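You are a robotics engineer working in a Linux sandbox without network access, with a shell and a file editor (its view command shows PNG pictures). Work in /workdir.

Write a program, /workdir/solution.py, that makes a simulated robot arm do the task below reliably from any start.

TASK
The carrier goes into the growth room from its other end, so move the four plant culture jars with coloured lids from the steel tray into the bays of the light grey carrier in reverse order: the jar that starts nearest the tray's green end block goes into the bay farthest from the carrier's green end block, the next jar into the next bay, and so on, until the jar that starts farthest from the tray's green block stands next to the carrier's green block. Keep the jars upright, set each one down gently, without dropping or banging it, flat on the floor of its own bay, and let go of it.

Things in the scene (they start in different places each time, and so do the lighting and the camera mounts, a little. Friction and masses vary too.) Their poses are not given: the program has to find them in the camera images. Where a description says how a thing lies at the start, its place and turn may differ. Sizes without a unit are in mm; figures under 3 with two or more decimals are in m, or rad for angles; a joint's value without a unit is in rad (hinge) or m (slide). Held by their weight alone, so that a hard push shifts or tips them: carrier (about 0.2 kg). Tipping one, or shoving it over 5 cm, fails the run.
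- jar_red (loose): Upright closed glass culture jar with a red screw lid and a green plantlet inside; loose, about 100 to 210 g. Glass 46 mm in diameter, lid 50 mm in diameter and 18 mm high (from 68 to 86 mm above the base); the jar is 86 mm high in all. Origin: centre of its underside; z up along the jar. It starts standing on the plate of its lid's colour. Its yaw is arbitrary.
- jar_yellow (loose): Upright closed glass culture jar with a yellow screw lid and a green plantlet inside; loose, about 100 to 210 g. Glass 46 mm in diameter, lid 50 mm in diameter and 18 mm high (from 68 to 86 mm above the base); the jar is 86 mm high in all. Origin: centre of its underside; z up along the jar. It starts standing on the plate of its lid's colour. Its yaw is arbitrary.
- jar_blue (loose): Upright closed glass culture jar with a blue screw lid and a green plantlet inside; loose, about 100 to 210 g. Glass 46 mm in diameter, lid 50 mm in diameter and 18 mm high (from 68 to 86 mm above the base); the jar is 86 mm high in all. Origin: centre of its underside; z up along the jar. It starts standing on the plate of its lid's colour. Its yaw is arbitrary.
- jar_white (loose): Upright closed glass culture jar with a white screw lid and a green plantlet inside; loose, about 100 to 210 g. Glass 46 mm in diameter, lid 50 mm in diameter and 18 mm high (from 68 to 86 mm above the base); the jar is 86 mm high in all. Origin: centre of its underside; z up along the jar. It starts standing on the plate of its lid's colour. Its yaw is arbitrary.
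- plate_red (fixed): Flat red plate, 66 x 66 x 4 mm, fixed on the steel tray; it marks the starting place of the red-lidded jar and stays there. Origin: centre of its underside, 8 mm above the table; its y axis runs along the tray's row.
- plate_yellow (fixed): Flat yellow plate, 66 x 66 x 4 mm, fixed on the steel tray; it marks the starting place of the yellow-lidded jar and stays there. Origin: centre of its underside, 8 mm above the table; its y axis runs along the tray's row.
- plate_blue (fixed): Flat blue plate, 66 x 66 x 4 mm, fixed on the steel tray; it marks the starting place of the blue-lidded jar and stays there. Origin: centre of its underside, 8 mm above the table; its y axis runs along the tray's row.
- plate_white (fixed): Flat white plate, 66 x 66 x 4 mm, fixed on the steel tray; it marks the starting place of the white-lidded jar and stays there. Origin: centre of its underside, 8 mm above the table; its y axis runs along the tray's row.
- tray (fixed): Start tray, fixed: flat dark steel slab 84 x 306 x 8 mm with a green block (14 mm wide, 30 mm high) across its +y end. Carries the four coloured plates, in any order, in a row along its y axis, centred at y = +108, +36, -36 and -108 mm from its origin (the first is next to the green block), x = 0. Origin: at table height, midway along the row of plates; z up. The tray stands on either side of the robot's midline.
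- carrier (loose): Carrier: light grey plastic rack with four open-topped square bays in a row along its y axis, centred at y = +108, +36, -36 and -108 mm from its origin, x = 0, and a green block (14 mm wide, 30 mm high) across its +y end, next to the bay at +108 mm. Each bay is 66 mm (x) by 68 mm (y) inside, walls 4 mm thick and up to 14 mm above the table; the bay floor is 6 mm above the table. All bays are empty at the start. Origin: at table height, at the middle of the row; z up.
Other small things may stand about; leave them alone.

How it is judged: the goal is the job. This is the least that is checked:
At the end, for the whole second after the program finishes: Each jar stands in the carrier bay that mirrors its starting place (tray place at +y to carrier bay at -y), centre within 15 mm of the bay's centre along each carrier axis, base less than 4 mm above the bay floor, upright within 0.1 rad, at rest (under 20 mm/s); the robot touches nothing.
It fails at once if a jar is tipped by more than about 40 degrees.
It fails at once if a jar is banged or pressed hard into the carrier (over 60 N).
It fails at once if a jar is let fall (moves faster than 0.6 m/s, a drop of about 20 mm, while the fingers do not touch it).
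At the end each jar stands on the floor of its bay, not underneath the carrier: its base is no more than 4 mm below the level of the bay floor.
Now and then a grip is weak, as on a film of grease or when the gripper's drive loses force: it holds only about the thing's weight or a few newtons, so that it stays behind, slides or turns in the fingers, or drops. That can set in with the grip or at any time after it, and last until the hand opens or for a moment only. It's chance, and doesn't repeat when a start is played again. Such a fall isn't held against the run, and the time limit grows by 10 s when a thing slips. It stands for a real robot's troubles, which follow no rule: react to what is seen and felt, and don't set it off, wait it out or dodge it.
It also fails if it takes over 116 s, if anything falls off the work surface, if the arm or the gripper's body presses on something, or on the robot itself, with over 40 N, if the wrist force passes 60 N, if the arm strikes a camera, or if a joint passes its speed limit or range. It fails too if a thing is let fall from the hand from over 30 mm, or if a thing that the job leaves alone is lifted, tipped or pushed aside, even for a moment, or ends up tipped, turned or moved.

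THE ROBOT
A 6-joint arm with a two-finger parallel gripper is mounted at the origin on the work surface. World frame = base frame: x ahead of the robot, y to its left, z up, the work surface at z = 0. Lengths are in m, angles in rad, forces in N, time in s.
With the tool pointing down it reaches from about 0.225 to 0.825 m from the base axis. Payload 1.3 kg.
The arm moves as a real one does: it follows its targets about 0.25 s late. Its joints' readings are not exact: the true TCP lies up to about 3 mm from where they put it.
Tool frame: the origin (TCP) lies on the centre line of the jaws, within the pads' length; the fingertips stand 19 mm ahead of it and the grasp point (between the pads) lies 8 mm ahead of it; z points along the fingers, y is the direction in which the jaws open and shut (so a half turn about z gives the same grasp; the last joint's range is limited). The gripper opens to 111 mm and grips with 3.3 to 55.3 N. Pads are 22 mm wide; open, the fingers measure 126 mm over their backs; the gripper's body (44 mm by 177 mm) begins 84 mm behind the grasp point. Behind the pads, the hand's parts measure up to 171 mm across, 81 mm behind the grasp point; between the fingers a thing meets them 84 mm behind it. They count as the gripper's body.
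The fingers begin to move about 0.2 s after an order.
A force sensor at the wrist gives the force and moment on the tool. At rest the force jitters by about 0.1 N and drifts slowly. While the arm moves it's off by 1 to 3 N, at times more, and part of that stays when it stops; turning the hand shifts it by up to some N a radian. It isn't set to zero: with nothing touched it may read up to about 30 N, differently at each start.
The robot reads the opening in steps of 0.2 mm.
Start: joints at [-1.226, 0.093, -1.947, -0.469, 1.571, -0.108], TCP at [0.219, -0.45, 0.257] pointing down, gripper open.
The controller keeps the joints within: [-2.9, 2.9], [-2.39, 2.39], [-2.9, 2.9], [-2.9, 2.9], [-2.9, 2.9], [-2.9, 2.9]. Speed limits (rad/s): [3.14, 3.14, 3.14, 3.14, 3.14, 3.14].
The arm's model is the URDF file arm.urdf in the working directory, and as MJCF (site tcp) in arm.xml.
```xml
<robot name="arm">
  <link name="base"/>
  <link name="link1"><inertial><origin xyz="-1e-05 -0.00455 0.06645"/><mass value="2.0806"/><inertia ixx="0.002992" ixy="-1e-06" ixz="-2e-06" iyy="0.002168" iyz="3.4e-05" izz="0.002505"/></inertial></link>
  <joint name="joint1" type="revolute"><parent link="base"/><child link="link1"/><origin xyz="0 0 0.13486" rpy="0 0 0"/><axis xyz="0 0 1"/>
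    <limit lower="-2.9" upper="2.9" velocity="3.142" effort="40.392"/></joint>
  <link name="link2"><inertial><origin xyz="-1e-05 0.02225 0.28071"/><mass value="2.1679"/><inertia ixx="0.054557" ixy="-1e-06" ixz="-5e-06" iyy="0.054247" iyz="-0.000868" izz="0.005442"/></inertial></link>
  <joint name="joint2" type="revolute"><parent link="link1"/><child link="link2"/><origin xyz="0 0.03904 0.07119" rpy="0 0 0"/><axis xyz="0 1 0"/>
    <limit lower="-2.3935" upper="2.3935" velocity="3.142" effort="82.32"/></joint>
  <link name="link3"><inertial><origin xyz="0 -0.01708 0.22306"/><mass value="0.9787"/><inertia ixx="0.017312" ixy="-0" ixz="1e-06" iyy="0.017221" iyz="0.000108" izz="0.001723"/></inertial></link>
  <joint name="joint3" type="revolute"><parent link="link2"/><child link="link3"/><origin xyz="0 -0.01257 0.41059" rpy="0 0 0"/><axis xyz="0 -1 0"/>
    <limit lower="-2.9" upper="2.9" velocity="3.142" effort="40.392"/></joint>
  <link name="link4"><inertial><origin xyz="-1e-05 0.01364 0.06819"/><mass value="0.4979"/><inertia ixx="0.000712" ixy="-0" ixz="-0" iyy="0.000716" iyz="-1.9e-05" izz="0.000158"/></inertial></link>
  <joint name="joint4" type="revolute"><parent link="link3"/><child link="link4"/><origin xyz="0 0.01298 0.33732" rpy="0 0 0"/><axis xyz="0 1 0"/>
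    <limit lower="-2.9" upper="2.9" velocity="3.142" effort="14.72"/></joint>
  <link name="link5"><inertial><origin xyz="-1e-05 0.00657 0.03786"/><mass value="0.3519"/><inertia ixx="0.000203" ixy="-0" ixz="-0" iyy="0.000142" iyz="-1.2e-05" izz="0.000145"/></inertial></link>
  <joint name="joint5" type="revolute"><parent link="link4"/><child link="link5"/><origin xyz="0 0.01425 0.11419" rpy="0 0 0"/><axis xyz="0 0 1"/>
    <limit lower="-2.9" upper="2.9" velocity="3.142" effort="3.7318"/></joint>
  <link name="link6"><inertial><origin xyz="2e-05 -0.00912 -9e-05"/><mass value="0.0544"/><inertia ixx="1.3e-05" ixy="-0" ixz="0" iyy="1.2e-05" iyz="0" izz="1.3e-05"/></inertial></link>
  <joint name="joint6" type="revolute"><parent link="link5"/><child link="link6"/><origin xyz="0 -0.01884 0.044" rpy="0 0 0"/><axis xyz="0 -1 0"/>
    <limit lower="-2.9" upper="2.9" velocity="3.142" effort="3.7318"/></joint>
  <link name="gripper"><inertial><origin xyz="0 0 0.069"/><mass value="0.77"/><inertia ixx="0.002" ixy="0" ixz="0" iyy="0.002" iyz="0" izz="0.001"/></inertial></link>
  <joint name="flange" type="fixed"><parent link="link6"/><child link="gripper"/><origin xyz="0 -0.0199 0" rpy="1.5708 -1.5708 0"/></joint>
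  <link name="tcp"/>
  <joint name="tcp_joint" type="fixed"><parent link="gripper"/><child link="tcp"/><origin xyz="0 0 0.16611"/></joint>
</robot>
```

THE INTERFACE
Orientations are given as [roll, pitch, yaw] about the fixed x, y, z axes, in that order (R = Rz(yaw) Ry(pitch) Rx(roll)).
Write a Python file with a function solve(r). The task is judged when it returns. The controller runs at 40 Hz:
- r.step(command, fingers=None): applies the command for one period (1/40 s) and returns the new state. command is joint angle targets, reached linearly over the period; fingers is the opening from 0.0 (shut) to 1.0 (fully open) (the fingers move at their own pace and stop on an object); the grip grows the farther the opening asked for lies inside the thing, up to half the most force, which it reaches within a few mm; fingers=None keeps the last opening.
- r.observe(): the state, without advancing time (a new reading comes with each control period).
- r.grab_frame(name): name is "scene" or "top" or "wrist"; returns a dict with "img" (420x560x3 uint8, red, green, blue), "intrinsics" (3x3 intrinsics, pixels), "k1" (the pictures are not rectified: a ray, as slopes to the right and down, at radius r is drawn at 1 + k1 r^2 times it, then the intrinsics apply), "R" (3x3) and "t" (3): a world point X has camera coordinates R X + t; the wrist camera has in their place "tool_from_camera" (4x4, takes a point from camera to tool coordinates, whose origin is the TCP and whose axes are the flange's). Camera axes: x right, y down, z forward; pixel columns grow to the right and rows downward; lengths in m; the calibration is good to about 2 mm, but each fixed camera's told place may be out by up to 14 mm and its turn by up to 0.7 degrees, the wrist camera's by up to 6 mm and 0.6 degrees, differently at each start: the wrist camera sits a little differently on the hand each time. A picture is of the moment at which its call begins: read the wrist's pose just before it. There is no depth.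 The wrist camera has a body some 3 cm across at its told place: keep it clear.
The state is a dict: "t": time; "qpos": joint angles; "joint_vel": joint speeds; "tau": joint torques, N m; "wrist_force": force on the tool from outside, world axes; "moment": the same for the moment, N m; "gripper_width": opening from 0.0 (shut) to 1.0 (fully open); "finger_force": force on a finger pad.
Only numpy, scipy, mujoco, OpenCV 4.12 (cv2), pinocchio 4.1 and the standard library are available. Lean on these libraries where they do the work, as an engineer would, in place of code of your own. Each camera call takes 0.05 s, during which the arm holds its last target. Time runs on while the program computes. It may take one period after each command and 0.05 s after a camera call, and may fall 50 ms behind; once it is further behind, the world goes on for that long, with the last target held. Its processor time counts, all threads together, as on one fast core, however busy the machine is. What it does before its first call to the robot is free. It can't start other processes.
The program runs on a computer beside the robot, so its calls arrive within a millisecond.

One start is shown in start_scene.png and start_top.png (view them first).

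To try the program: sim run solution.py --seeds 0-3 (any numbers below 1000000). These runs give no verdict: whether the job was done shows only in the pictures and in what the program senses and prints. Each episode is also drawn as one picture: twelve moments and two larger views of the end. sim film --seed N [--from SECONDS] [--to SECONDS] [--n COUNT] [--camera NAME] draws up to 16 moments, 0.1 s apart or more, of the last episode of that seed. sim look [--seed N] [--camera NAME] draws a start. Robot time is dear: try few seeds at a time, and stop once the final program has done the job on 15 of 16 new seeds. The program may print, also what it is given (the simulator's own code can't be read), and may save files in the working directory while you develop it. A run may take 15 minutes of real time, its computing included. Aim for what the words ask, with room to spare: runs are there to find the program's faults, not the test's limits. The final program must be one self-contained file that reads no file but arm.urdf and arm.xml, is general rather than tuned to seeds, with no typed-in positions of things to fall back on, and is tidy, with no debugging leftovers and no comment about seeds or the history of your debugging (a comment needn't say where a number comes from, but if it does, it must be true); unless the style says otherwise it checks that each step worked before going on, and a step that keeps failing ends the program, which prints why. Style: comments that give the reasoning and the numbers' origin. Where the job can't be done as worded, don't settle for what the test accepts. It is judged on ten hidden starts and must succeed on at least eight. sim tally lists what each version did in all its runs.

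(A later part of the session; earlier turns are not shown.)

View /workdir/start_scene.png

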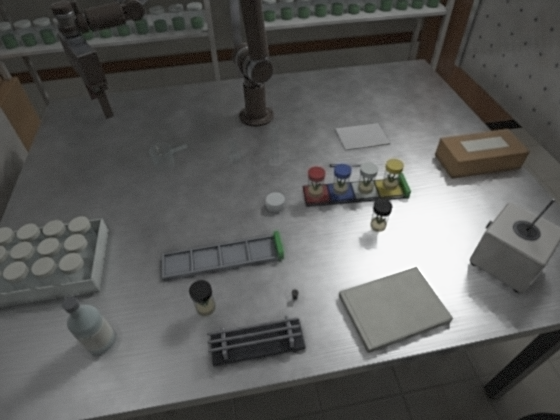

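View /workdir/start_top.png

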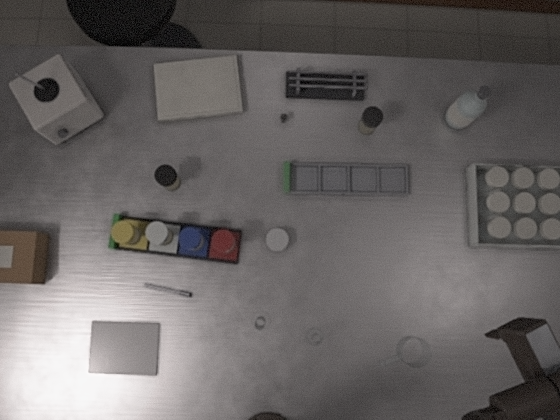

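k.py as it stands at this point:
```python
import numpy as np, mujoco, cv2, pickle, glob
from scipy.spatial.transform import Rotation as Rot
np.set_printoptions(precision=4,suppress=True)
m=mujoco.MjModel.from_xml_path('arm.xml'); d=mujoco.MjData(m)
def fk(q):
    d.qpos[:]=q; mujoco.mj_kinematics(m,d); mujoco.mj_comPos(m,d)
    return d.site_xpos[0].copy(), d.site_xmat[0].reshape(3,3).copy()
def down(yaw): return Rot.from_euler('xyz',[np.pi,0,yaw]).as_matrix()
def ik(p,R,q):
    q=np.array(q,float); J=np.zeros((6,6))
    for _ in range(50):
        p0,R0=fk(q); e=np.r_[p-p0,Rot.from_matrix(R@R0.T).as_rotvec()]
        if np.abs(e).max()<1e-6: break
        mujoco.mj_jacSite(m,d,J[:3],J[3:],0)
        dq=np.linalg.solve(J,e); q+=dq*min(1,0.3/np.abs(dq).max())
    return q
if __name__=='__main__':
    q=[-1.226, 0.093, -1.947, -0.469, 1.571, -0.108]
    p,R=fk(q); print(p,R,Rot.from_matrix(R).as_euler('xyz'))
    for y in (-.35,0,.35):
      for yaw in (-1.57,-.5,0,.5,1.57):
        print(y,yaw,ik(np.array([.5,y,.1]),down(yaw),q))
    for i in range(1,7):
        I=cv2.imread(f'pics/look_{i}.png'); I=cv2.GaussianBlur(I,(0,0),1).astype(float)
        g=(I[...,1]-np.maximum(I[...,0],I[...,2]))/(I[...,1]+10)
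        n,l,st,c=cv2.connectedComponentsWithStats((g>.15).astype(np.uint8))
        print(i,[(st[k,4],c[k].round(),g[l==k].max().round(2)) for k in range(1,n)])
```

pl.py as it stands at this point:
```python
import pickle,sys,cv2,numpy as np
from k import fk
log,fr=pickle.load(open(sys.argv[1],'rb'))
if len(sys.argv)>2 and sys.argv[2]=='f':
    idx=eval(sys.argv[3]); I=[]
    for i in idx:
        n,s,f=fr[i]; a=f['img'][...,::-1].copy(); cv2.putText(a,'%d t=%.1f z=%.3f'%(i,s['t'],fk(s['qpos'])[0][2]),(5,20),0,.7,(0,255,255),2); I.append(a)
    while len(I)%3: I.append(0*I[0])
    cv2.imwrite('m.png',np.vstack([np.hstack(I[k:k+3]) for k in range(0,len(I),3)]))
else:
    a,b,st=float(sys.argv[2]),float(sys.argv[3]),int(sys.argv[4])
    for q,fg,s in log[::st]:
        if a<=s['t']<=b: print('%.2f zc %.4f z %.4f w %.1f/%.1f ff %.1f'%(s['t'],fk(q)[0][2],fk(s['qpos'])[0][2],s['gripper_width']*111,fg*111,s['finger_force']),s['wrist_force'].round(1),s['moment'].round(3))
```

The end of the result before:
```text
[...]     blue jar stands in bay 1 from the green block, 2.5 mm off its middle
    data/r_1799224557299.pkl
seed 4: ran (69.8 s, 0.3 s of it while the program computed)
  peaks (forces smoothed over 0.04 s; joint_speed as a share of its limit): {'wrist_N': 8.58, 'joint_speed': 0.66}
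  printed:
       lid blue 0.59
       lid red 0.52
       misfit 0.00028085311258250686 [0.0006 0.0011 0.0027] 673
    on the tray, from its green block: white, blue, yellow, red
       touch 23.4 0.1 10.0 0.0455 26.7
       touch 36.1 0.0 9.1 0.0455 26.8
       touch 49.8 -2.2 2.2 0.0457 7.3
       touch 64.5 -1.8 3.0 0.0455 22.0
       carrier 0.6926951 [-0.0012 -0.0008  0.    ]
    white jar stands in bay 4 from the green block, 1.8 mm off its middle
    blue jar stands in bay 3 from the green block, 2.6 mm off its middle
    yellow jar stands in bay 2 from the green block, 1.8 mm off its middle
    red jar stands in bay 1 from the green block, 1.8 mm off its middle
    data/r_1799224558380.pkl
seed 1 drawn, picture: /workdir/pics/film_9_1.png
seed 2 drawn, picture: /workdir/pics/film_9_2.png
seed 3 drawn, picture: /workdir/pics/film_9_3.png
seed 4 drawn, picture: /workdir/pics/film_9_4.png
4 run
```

```bash
cd /workdir; cat > ev.py <<'E'
import pickle,sys,numpy as np
from k import fk
for fn in sys.argv[1:]:
    log,fr=pickle.load(open(fn,'rb')); print(fn)
    seg=[];cur=[]
    for q,fg,s in log:
        if fg<.4: cur.append(s)
        elif cur: seg.append(cur);cur=[]
    for c in seg:
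        c=c[25:]; ff=np.array([s['finger_force'] for s in c]); w=np.array([s['gripper_width']*111 for s in c])
        if ff.min()<24 or np.ptp(w)>.5:
            i=np.argmax(ff<24); print('  weak from t=%.1f z=%.3f for %.1fs  ffmin %.1f  w %.1f..%.1f'%(c[i]['t'],fk(c[i]['qpos'])[0][2],(ff<24).sum()/40,ff.min(),w.min(),w.max()))
E
python3 ev.py data/r_17992245*; python3 pl.py data/r_1799224558380.pkl 40 51 8;  python3 pl.py data/r_1799224558380.pkl 54 66 8; python3 pl.py data/r_1799224556894.pkl f '[7,8,10,12,14,15]'
```

View /workdir/m.png

```text
data/r_1799224555574.pkl
data/r_1799224556894.pkl
  weak from t=28.8 z=0.047 for 2.1s  ffmin 3.3  w 45.5..45.9
data/r_1799224557299.pkl
  weak from t=33.6 z=0.157 for 0.6s  ffmin 11.2  w 45.5..45.7
data/r_1799224558380.pkl
  weak from t=42.5 z=0.047 for 7.3s  ffmin 7.3  w 45.7..45.9
  weak from t=56.7 z=0.047 for 7.9s  ffmin 22.0  w 45.5..45.5
40.08 zc 0.1550 z 0.1554 w 70.0/70.0 ff 0.0 [-18.5   0.3  -5.3] [-0.053  0.534  0.192]
40.33 zc 0.1550 z 0.1550 w 70.0/70.0 ff 0.0 [-18.1  -0.2  -5.4] [-0.048  0.523  0.197]
40.52 zc 0.1487 z 0.1546 w 70.0/70.0 ff 0.0 [-18.1  -0.3  -5.4] [-0.055  0.527  0.192]
40.73 zc 0.1248 z 0.1508 w 70.0/70.0 ff 0.0 [-17.2  -0.6  -4.8] [-0.077  0.495  0.2  ]
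40.92 zc 0.0898 z 0.1282 w 70.0/70.0 ff 0.0 [-18.5  -0.2  -5.5] [-0.052  0.53   0.182]
41.12 zc 0.0602 z 0.0970 w 70.0/70.0 ff 0.0 [-19.    0.5  -6.2] [-0.042  0.532  0.182]
41.33 zc 0.0477 z 0.0683 w 70.0/70.0 ff 0.0 [-17.7   0.1  -5.5] [-0.061  0.528  0.187]
41.52 zc 0.0470 z 0.0530 w 70.0/70.0 ff 0.0 [-18.   -0.3  -5.6] [-0.054  0.51   0.198]
41.73 zc 0.0470 z 0.0487 w 70.0/70.0 ff 0.0 [-18.2   0.1  -5.5] [-0.07   0.533  0.197]
41.92 zc 0.0470 z 0.0476 w 70.0/36.0 ff 0.0 [-17.9  -0.4  -5.3] [-0.075  0.516  0.191]
42.12 zc 0.0470 z 0.0472 w 66.6/36.0 ff 0.0 [-18.1  -0.3  -5.2] [-0.053  0.532  0.196]
42.33 zc 0.0471 z 0.0471 w 45.5/36.0 ff 26.7 [-18.   -0.3  -5.3] [-0.063  0.548  0.198]
42.52 zc 0.0575 z 0.0467 w 45.7/36.0 ff 7.6 [-17.9  -0.   -6.8] [-0.049  0.528  0.199]
42.73 zc 0.0888 z 0.0508 w 45.7/36.0 ff 7.3 [-17.4  -0.2  -7.6] [-0.066  0.499  0.196]
42.92 zc 0.1269 z 0.0791 w 45.7/36.0 ff 7.3 [-18.3  -0.2  -7. ] [-0.07   0.501  0.198]
43.12 zc 0.1509 z 0.1134 w 45.7/36.0 ff 7.3 [-18.    0.1  -7.3] [-0.08   0.516  0.209]
43.33 zc 0.1550 z 0.1383 w 45.7/36.0 ff 7.3 [-18.4  -0.2  -7. ] [-0.053  0.542  0.205]
43.52 zc 0.1550 z 0.1500 w 45.7/36.0 ff 7.3 [-17.8  -0.4  -6.8] [-0.076  0.509  0.186]
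43.73 zc 0.1550 z 0.1544 w 45.7/36.0 ff 7.3 [-17.8  -0.3  -7.2] [-0.087  0.553  0.199]
43.92 zc 0.1550 z 0.1564 w 45.7/36.0 ff 7.3 [-17.8  -0.4  -7.5] [-0.093  0.522  0.204]
44.12 zc 0.1550 z 0.1557 w 45.7/36.0 ff 7.3 [-17.3  -0.9  -6.7] [-0.101  0.526  0.185]
44.33 zc 0.1550 z 0.1558 w 45.7/36.0 ff 7.3 [-19.3  -0.8  -7.7] [-0.08   0.537  0.177]
44.52 zc 0.1550 z 0.1561 w 45.7/36.0 ff 7.3 [-18.   -0.8  -6.6] [-0.082  0.524  0.199]
44.73 zc 0.1550 z 0.1562 w 45.7/36.0 ff 7.3 [-18.   -0.6  -7.9] [-0.063  0.524  0.192]
44.92 zc 0.1550 z 0.1562 w 45.7/36.0 ff 7.3 [-18.8   0.6  -6.4] [-0.041  0.479  0.203]
45.12 zc 0.1550 z 0.1580 w 45.7/36.0 ff 7.3 [-18.2   0.8  -6.8] [-0.044  0.511  0.185]
45.33 zc 0.1550 z 0.1587 w 45.9/36.0 ff 7.3 [-18.   -0.2  -5.9] [-0.064  0.532  0.194]
45.52 zc 0.1550 z 0.1588 w 45.9/36.0 ff 7.3 [-18.7   0.3  -6.4] [0.022 0.557 0.203]
45.73 zc 0.1550 z 0.1577 w 45.9/36.0 ff 7.3 [-18.1  -0.5  -6.6] [-0.06   0.505  0.183]
45.92 zc 0.1550 z 0.1558 w 45.9/36.0 ff 7.3 [-18.1   0.   -6.4] [-0.043  0.532  0.193]
46.12 zc 0.1550 z 0.1551 w 45.9/36.0 ff 7.3 [-18.4  -0.3  -7.2] [-0.068  0.53   0.197]
46.33 zc 0.1536 z 0.1550 w 45.9/36.0 ff 7.3 [-18.4  -0.4  -7.1] [-0.075  0.532  0.191]
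46.52 zc 0.1374 z 0.1528 w 45.9/36.0 ff 7.3 [-18.7  -0.1  -7.3] [-0.089  0.572  0.193]
46.73 zc 0.1050 z 0.1403 w 45.9/36.0 ff 7.3 [-18.8   0.6  -6.8] [-0.045  0.532  0.197]
46.92 zc 0.0726 z 0.1112 w 45.9/36.0 ff 7.3 [-18.1   0.2  -7.6] [-0.07   0.523  0.186]
47.12 zc 0.0564 z 0.0810 w 45.9/36.0 ff 7.3 [-18.9  -0.6  -6.8] [-0.076  0.531  0.197]
47.33 zc 0.0550 z 0.0628 w 45.9/36.0 ff 7.3 [-18.8  -0.1  -7.3] [-0.062  0.528  0.198]
47.52 zc 0.0550 z 0.0572 w 45.9/36.0 ff 7.3 [-18.3  -0.5  -6.9] [-0.064  0.525  0.189]
47.73 zc 0.0548 z 0.0557 w 45.9/36.0 ff 7.3 [-18.2  -0.4  -7. ] [-0.06   0.526  0.197]
47.92 zc 0.0528 z 0.0548 w 45.9/36.0 ff 7.3 [-18.1   0.2  -6.7] [-0.069  0.513  0.186]
48.12 zc 0.0508 z 0.0531 w 45.9/36.0 ff 7.3 [-18.2  -0.2  -6.9] [-0.067  0.529  0.187]
48.33 zc 0.0488 z 0.0511 w 45.9/36.0 ff 7.3 [-18.   -0.4  -7.2] [-0.063  0.514  0.181]
48.52 zc 0.0468 z 0.0491 w 45.9/36.0 ff 7.3 [-17.6  -0.3  -7. ] [-0.061  0.518  0.198]
48.73 zc 0.0448 z 0.0471 w 45.9/36.0 ff 7.3 [-17.9  -0.3  -7.2] [-0.066  0.501  0.183]
48.92 zc 0.0428 z 0.0451 w 45.9/36.0 ff 7.3 [-17.8  -0.2  -6.9] [-0.063  0.512  0.202]
49.12 zc 0.0408 z 0.0431 w 45.9/36.0 ff 7.3 [-18.    0.1  -6.7] [-0.048  0.523  0.192]
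49.33 zc 0.0388 z 0.0414 w 45.7/36.0 ff 7.3 [-18.1  -0.2  -6.1] [-0.042  0.528  0.188]
49.52 zc 0.0380 z 0.0399 w 45.7/36.0 ff 7.3 [-17.5  -0.6  -5.2] [-0.064  0.567  0.18 ]
49.73 zc 0.0380 z 0.0390 w 45.7/36.0 ff 7.3 [-17.5  -0.1  -4.8] [-0.048  0.471  0.182]
49.92 zc 0.0380 z 0.0385 w 45.7/70.0 ff 7.3 [-17.7  -0.1  -4.6] [-0.04   0.451  0.177]
50.12 zc 0.0380 z 0.0376 w 59.3/70.0 ff 0.0 [-17.9  -0.6  -5.6] [-0.065  0.533  0.185]
50.33 zc 0.0401 z 0.0377 w 69.9/70.0 ff 0.0 [-18.   -0.3  -5.4] [-0.063  0.514  0.198]
50.52 zc 0.0726 z 0.0372 w 70.0/70.0 ff 0.0 [-18.1  -0.8  -6.7] [-0.08   0.54   0.183]
50.73 zc 0.1266 z 0.0636 w 70.0/70.0 ff 0.0 [-18.9  -0.6  -6.1] [-0.058  0.513  0.2  ]
50.92 zc 0.1541 z 0.1090 w 70.0/70.0 ff 0.0 [-17.6   0.2  -5.2] [-0.047  0.516  0.186]
54.17 zc 0.1550 z 0.1556 w 70.0/70.0 ff 0.0 [-18.1  -0.3  -5.6] [-0.056  0.533  0.202]
54.38 zc 0.1550 z 0.1551 w 70.0/70.0 ff 0.0 [-18.1  -0.1  -5.5] [-0.066  0.525  0.199]
54.62 zc 0.1529 z 0.1550 w 70.0/70.0 ff 0.0 [-18.1  -0.1  -5.5] [-0.063  0.526  0.186]
54.83 zc 0.1358 z 0.1525 w 70.0/70.0 ff 0.0 [-18.4  -0.2  -5.2] [-0.06   0.53   0.199]
55.02 zc 0.1033 z 0.1386 w 70.0/70.0 ff 0.0 [-17.   -0.2  -5.9] [-0.047  0.522  0.185]
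55.23 zc 0.0697 z 0.1092 w 70.0/70.0 ff 0.0 [-17.9  -1.   -6.3] [-0.061  0.513  0.19 ]
55.42 zc 0.0502 z 0.0778 w 70.0/70.0 ff 0.0 [-18.1   0.   -6.2] [-0.055  0.518  0.188]
55.62 zc 0.0470 z 0.0569 w 70.0/70.0 ff 0.0 [-17.9  -0.   -5.4] [-0.066  0.511  0.198]
55.83 zc 0.0470 z 0.0497 w 70.0/70.0 ff 0.0 [-18.2  -0.2  -5.4] [-0.045  0.509  0.201]
56.02 zc 0.0470 z 0.0478 w 70.0/70.0 ff 0.0 [-18.1  -0.1  -5.5] [-0.057  0.53   0.191]
56.23 zc 0.0470 z 0.0473 w 70.0/36.0 ff 0.0 [-17.8  -0.1  -5.6] [-0.067  0.52   0.196]
56.42 zc 0.0470 z 0.0471 w 45.5/36.0 ff 27.7 [-17.   -1.1  -6.1] [-0.137  0.461  0.188]
56.62 zc 0.0529 z 0.0467 w 45.5/36.0 ff 22.9 [-17.8  -0.3  -6.4] [-0.053  0.514  0.188]
56.83 zc 0.0795 z 0.0470 w 45.5/36.0 ff 22.0 [-18.1  -0.   -7.8] [-0.04   0.542  0.193]
57.02 zc 0.1180 z 0.0708 w 45.5/36.0 ff 22.0 [-18.3  -0.5  -6.3] [-0.075  0.491  0.195]
57.23 zc 0.1470 z 0.1051 w 45.5/36.0 ff 22.0 [-18.7  -0.7  -5.6] [-0.07   0.512  0.196]
57.42 zc 0.1550 z 0.1337 w 45.5/36.0 ff 22.0 [-17.5  -0.7  -7. ] [-0.05   0.509  0.198]
57.62 zc 0.1550 z 0.1485 w 45.5/36.0 ff 22.0 [-18.1  -0.4  -6.8] [-0.071  0.518  0.207]
57.83 zc 0.1550 z 0.1530 w 45.5/36.0 ff 22.0 [-17.7  -0.1  -7. ] [-0.054  0.514  0.196]
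58.02 zc 0.1550 z 0.1576 w 45.5/36.0 ff 22.0 [-17.7  -0.4  -6. ] [-0.083  0.541  0.196]
58.23 zc 0.1550 z 0.1559 w 45.5/36.0 ff 22.0 [-18.2  -0.6  -7. ] [-0.098  0.534  0.207]
58.42 zc 0.1550 z 0.1555 w 45.5/36.0 ff 22.0 [-17.8  -1.1  -6.8] [-0.088  0.518  0.2  ]
58.62 zc 0.1550 z 0.1557 w 45.5/36.0 ff 22.0 [-19.1  -0.7  -6.3] [-0.078  0.528  0.197]
58.83 zc 0.1550 z 0.1560 w 45.5/36.0 ff 22.0 [-18.5  -0.6  -6.4] [-0.082  0.521  0.177]
59.02 zc 0.1550 z 0.1561 w 45.5/36.0 ff 22.0 [-17.9  -0.4  -6.8] [-0.068  0.53   0.193]
59.23 zc 0.1550 z 0.1562 w 45.5/36.0 ff 22.0 [-19.2  -0.7  -9. ] [-0.062  0.526  0.182]
59.42 zc 0.1550 z 0.1565 w 45.5/36.0 ff 22.0 [-20.6   0.8  -8. ] [-0.044  0.609  0.192]
59.62 zc 0.1550 z 0.1586 w 45.5/36.0 ff 22.0 [-15.7   1.4  -6.4] [-0.041  0.519  0.19 ]
59.83 zc 0.1550 z 0.1589 w 45.5/36.0 ff 22.0 [-18.   -0.7  -6.1] [-0.057  0.512  0.207]
60.02 zc 0.1550 z 0.1589 w 45.5/36.0 ff 22.0 [-17.5  -0.2  -6.6] [0.003 0.516 0.196]
60.23 zc 0.1550 z 0.1588 w 45.5/36.0 ff 22.0 [-19.2   0.6  -6.2] [-0.004  0.554  0.2  ]
60.42 zc 0.1550 z 0.1566 w 45.5/36.0 ff 22.0 [-18.    0.5  -6.6] [-0.026  0.53   0.195]
60.62 zc 0.1550 z 0.1552 w 45.5/36.0 ff 22.0 [-18.4  -0.   -6.8] [-0.046  0.513  0.171]
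60.83 zc 0.1550 z 0.1549 w 45.5/36.0 ff 22.0 [-18.    0.   -6.6] [-0.06   0.518  0.189]
61.02 zc 0.1547 z 0.1550 w 45.5/36.0 ff 22.0 [-18.   -0.4  -6.7] [-0.053  0.524  0.191]
61.23 zc 0.1434 z 0.1539 w 45.5/36.0 ff 22.0 [-17.9  -0.1  -6.5] [-0.069  0.512  0.187]
61.42 zc 0.1139 z 0.1467 w 45.5/36.0 ff 22.0 [-18.1  -0.4  -5.9] [-0.053  0.506  0.188]
61.62 zc 0.0796 z 0.1188 w 45.5/36.0 ff 22.0 [-17.1  -0.7  -5.3] [-0.041  0.51   0.192]
61.83 zc 0.0585 z 0.0876 w 45.5/36.0 ff 22.0 [-17.8  -0.4  -6.8] [-0.06   0.512  0.186]
62.02 zc 0.0550 z 0.0656 w 45.5/36.0 ff 22.0 [-18.9  -0.3  -7.8] [-0.048  0.528  0.183]
62.23 zc 0.0550 z 0.0579 w 45.5/36.0 ff 22.0 [-18.1  -0.8  -6.9] [-0.074  0.511  0.176]
62.42 zc 0.0550 z 0.0559 w 45.5/36.0 ff 22.0 [-18.1  -0.4  -6.7] [-0.064  0.529  0.191]
62.62 zc 0.0533 z 0.0552 w 45.5/36.0 ff 22.0 [-18.2  -0.3  -6.4] [-0.058  0.516  0.179]
62.83 zc 0.0513 z 0.0535 w 45.5/36.0 ff 22.0 [-18.3  -0.2  -6. ] [-0.055  0.527  0.184]
63.02 zc 0.0493 z 0.0516 w 45.5/36.0 ff 22.0 [-18.4  -0.6  -6.4] [-0.066  0.54   0.192]
63.23 zc 0.0473 z 0.0496 w 45.5/36.0 ff 22.0 [-18.1  -0.2  -6.2] [-0.048  0.522  0.185]
63.42 zc 0.0453 z 0.0476 w 45.5/36.0 ff 22.0 [-18.1  -0.4  -6.5] [-0.048  0.533  0.192]
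63.62 zc 0.0433 z 0.0456 w 45.5/36.0 ff 22.0 [-18.   -0.2  -6.5] [-0.06   0.512  0.185]
63.83 zc 0.0413 z 0.0436 w 45.5/36.0 ff 22.0 [-17.7  -0.4  -6.6] [-0.052  0.515  0.189]
64.03 zc 0.0393 z 0.0416 w 45.5/36.0 ff 22.0 [-18.1  -0.6  -6.4] [-0.059  0.516  0.186]
64.22 zc 0.0380 z 0.0403 w 45.5/36.0 ff 22.0 [-18.1  -0.7  -5.4] [-0.059  0.545  0.19 ]
64.42 zc 0.0380 z 0.0395 w 45.5/36.0 ff 22.0 [-17.9  -0.5  -4.1] [-0.072  0.609  0.194]
64.62 zc 0.0380 z 0.0391 w 45.5/70.0 ff 27.7 [-18.3  -0.6  -3. ] [-0.104  0.638  0.167]
64.83 zc 0.0380 z 0.0373 w 52.0/70.0 ff 0.0 [-18.   -0.5  -5.6] [-0.066  0.531  0.186]
65.03 zc 0.0383 z 0.0365 w 69.5/70.0 ff 0.0 [-17.9  -0.7  -5.8] [-0.071  0.52   0.195]
65.22 zc 0.0607 z 0.0366 w 70.0/70.0 ff 0.0 [-17.6  -0.2  -5.2] [-0.035  0.483  0.185]
65.42 zc 0.1139 z 0.0529 w 70.0/70.0 ff 0.0 [-18.9   1.3  -6.2] [-0.037  0.499  0.177]
65.62 zc 0.1512 z 0.0969 w 70.0/70.0 ff 0.0 [-17.2  -0.2  -6.6] [-0.058  0.509  0.191]
65.83 zc 0.1550 z 0.1328 w 70.0/70.0 ff 0.0 [-17.8   0.2  -4.8] [-0.054  0.513  0.193]
```

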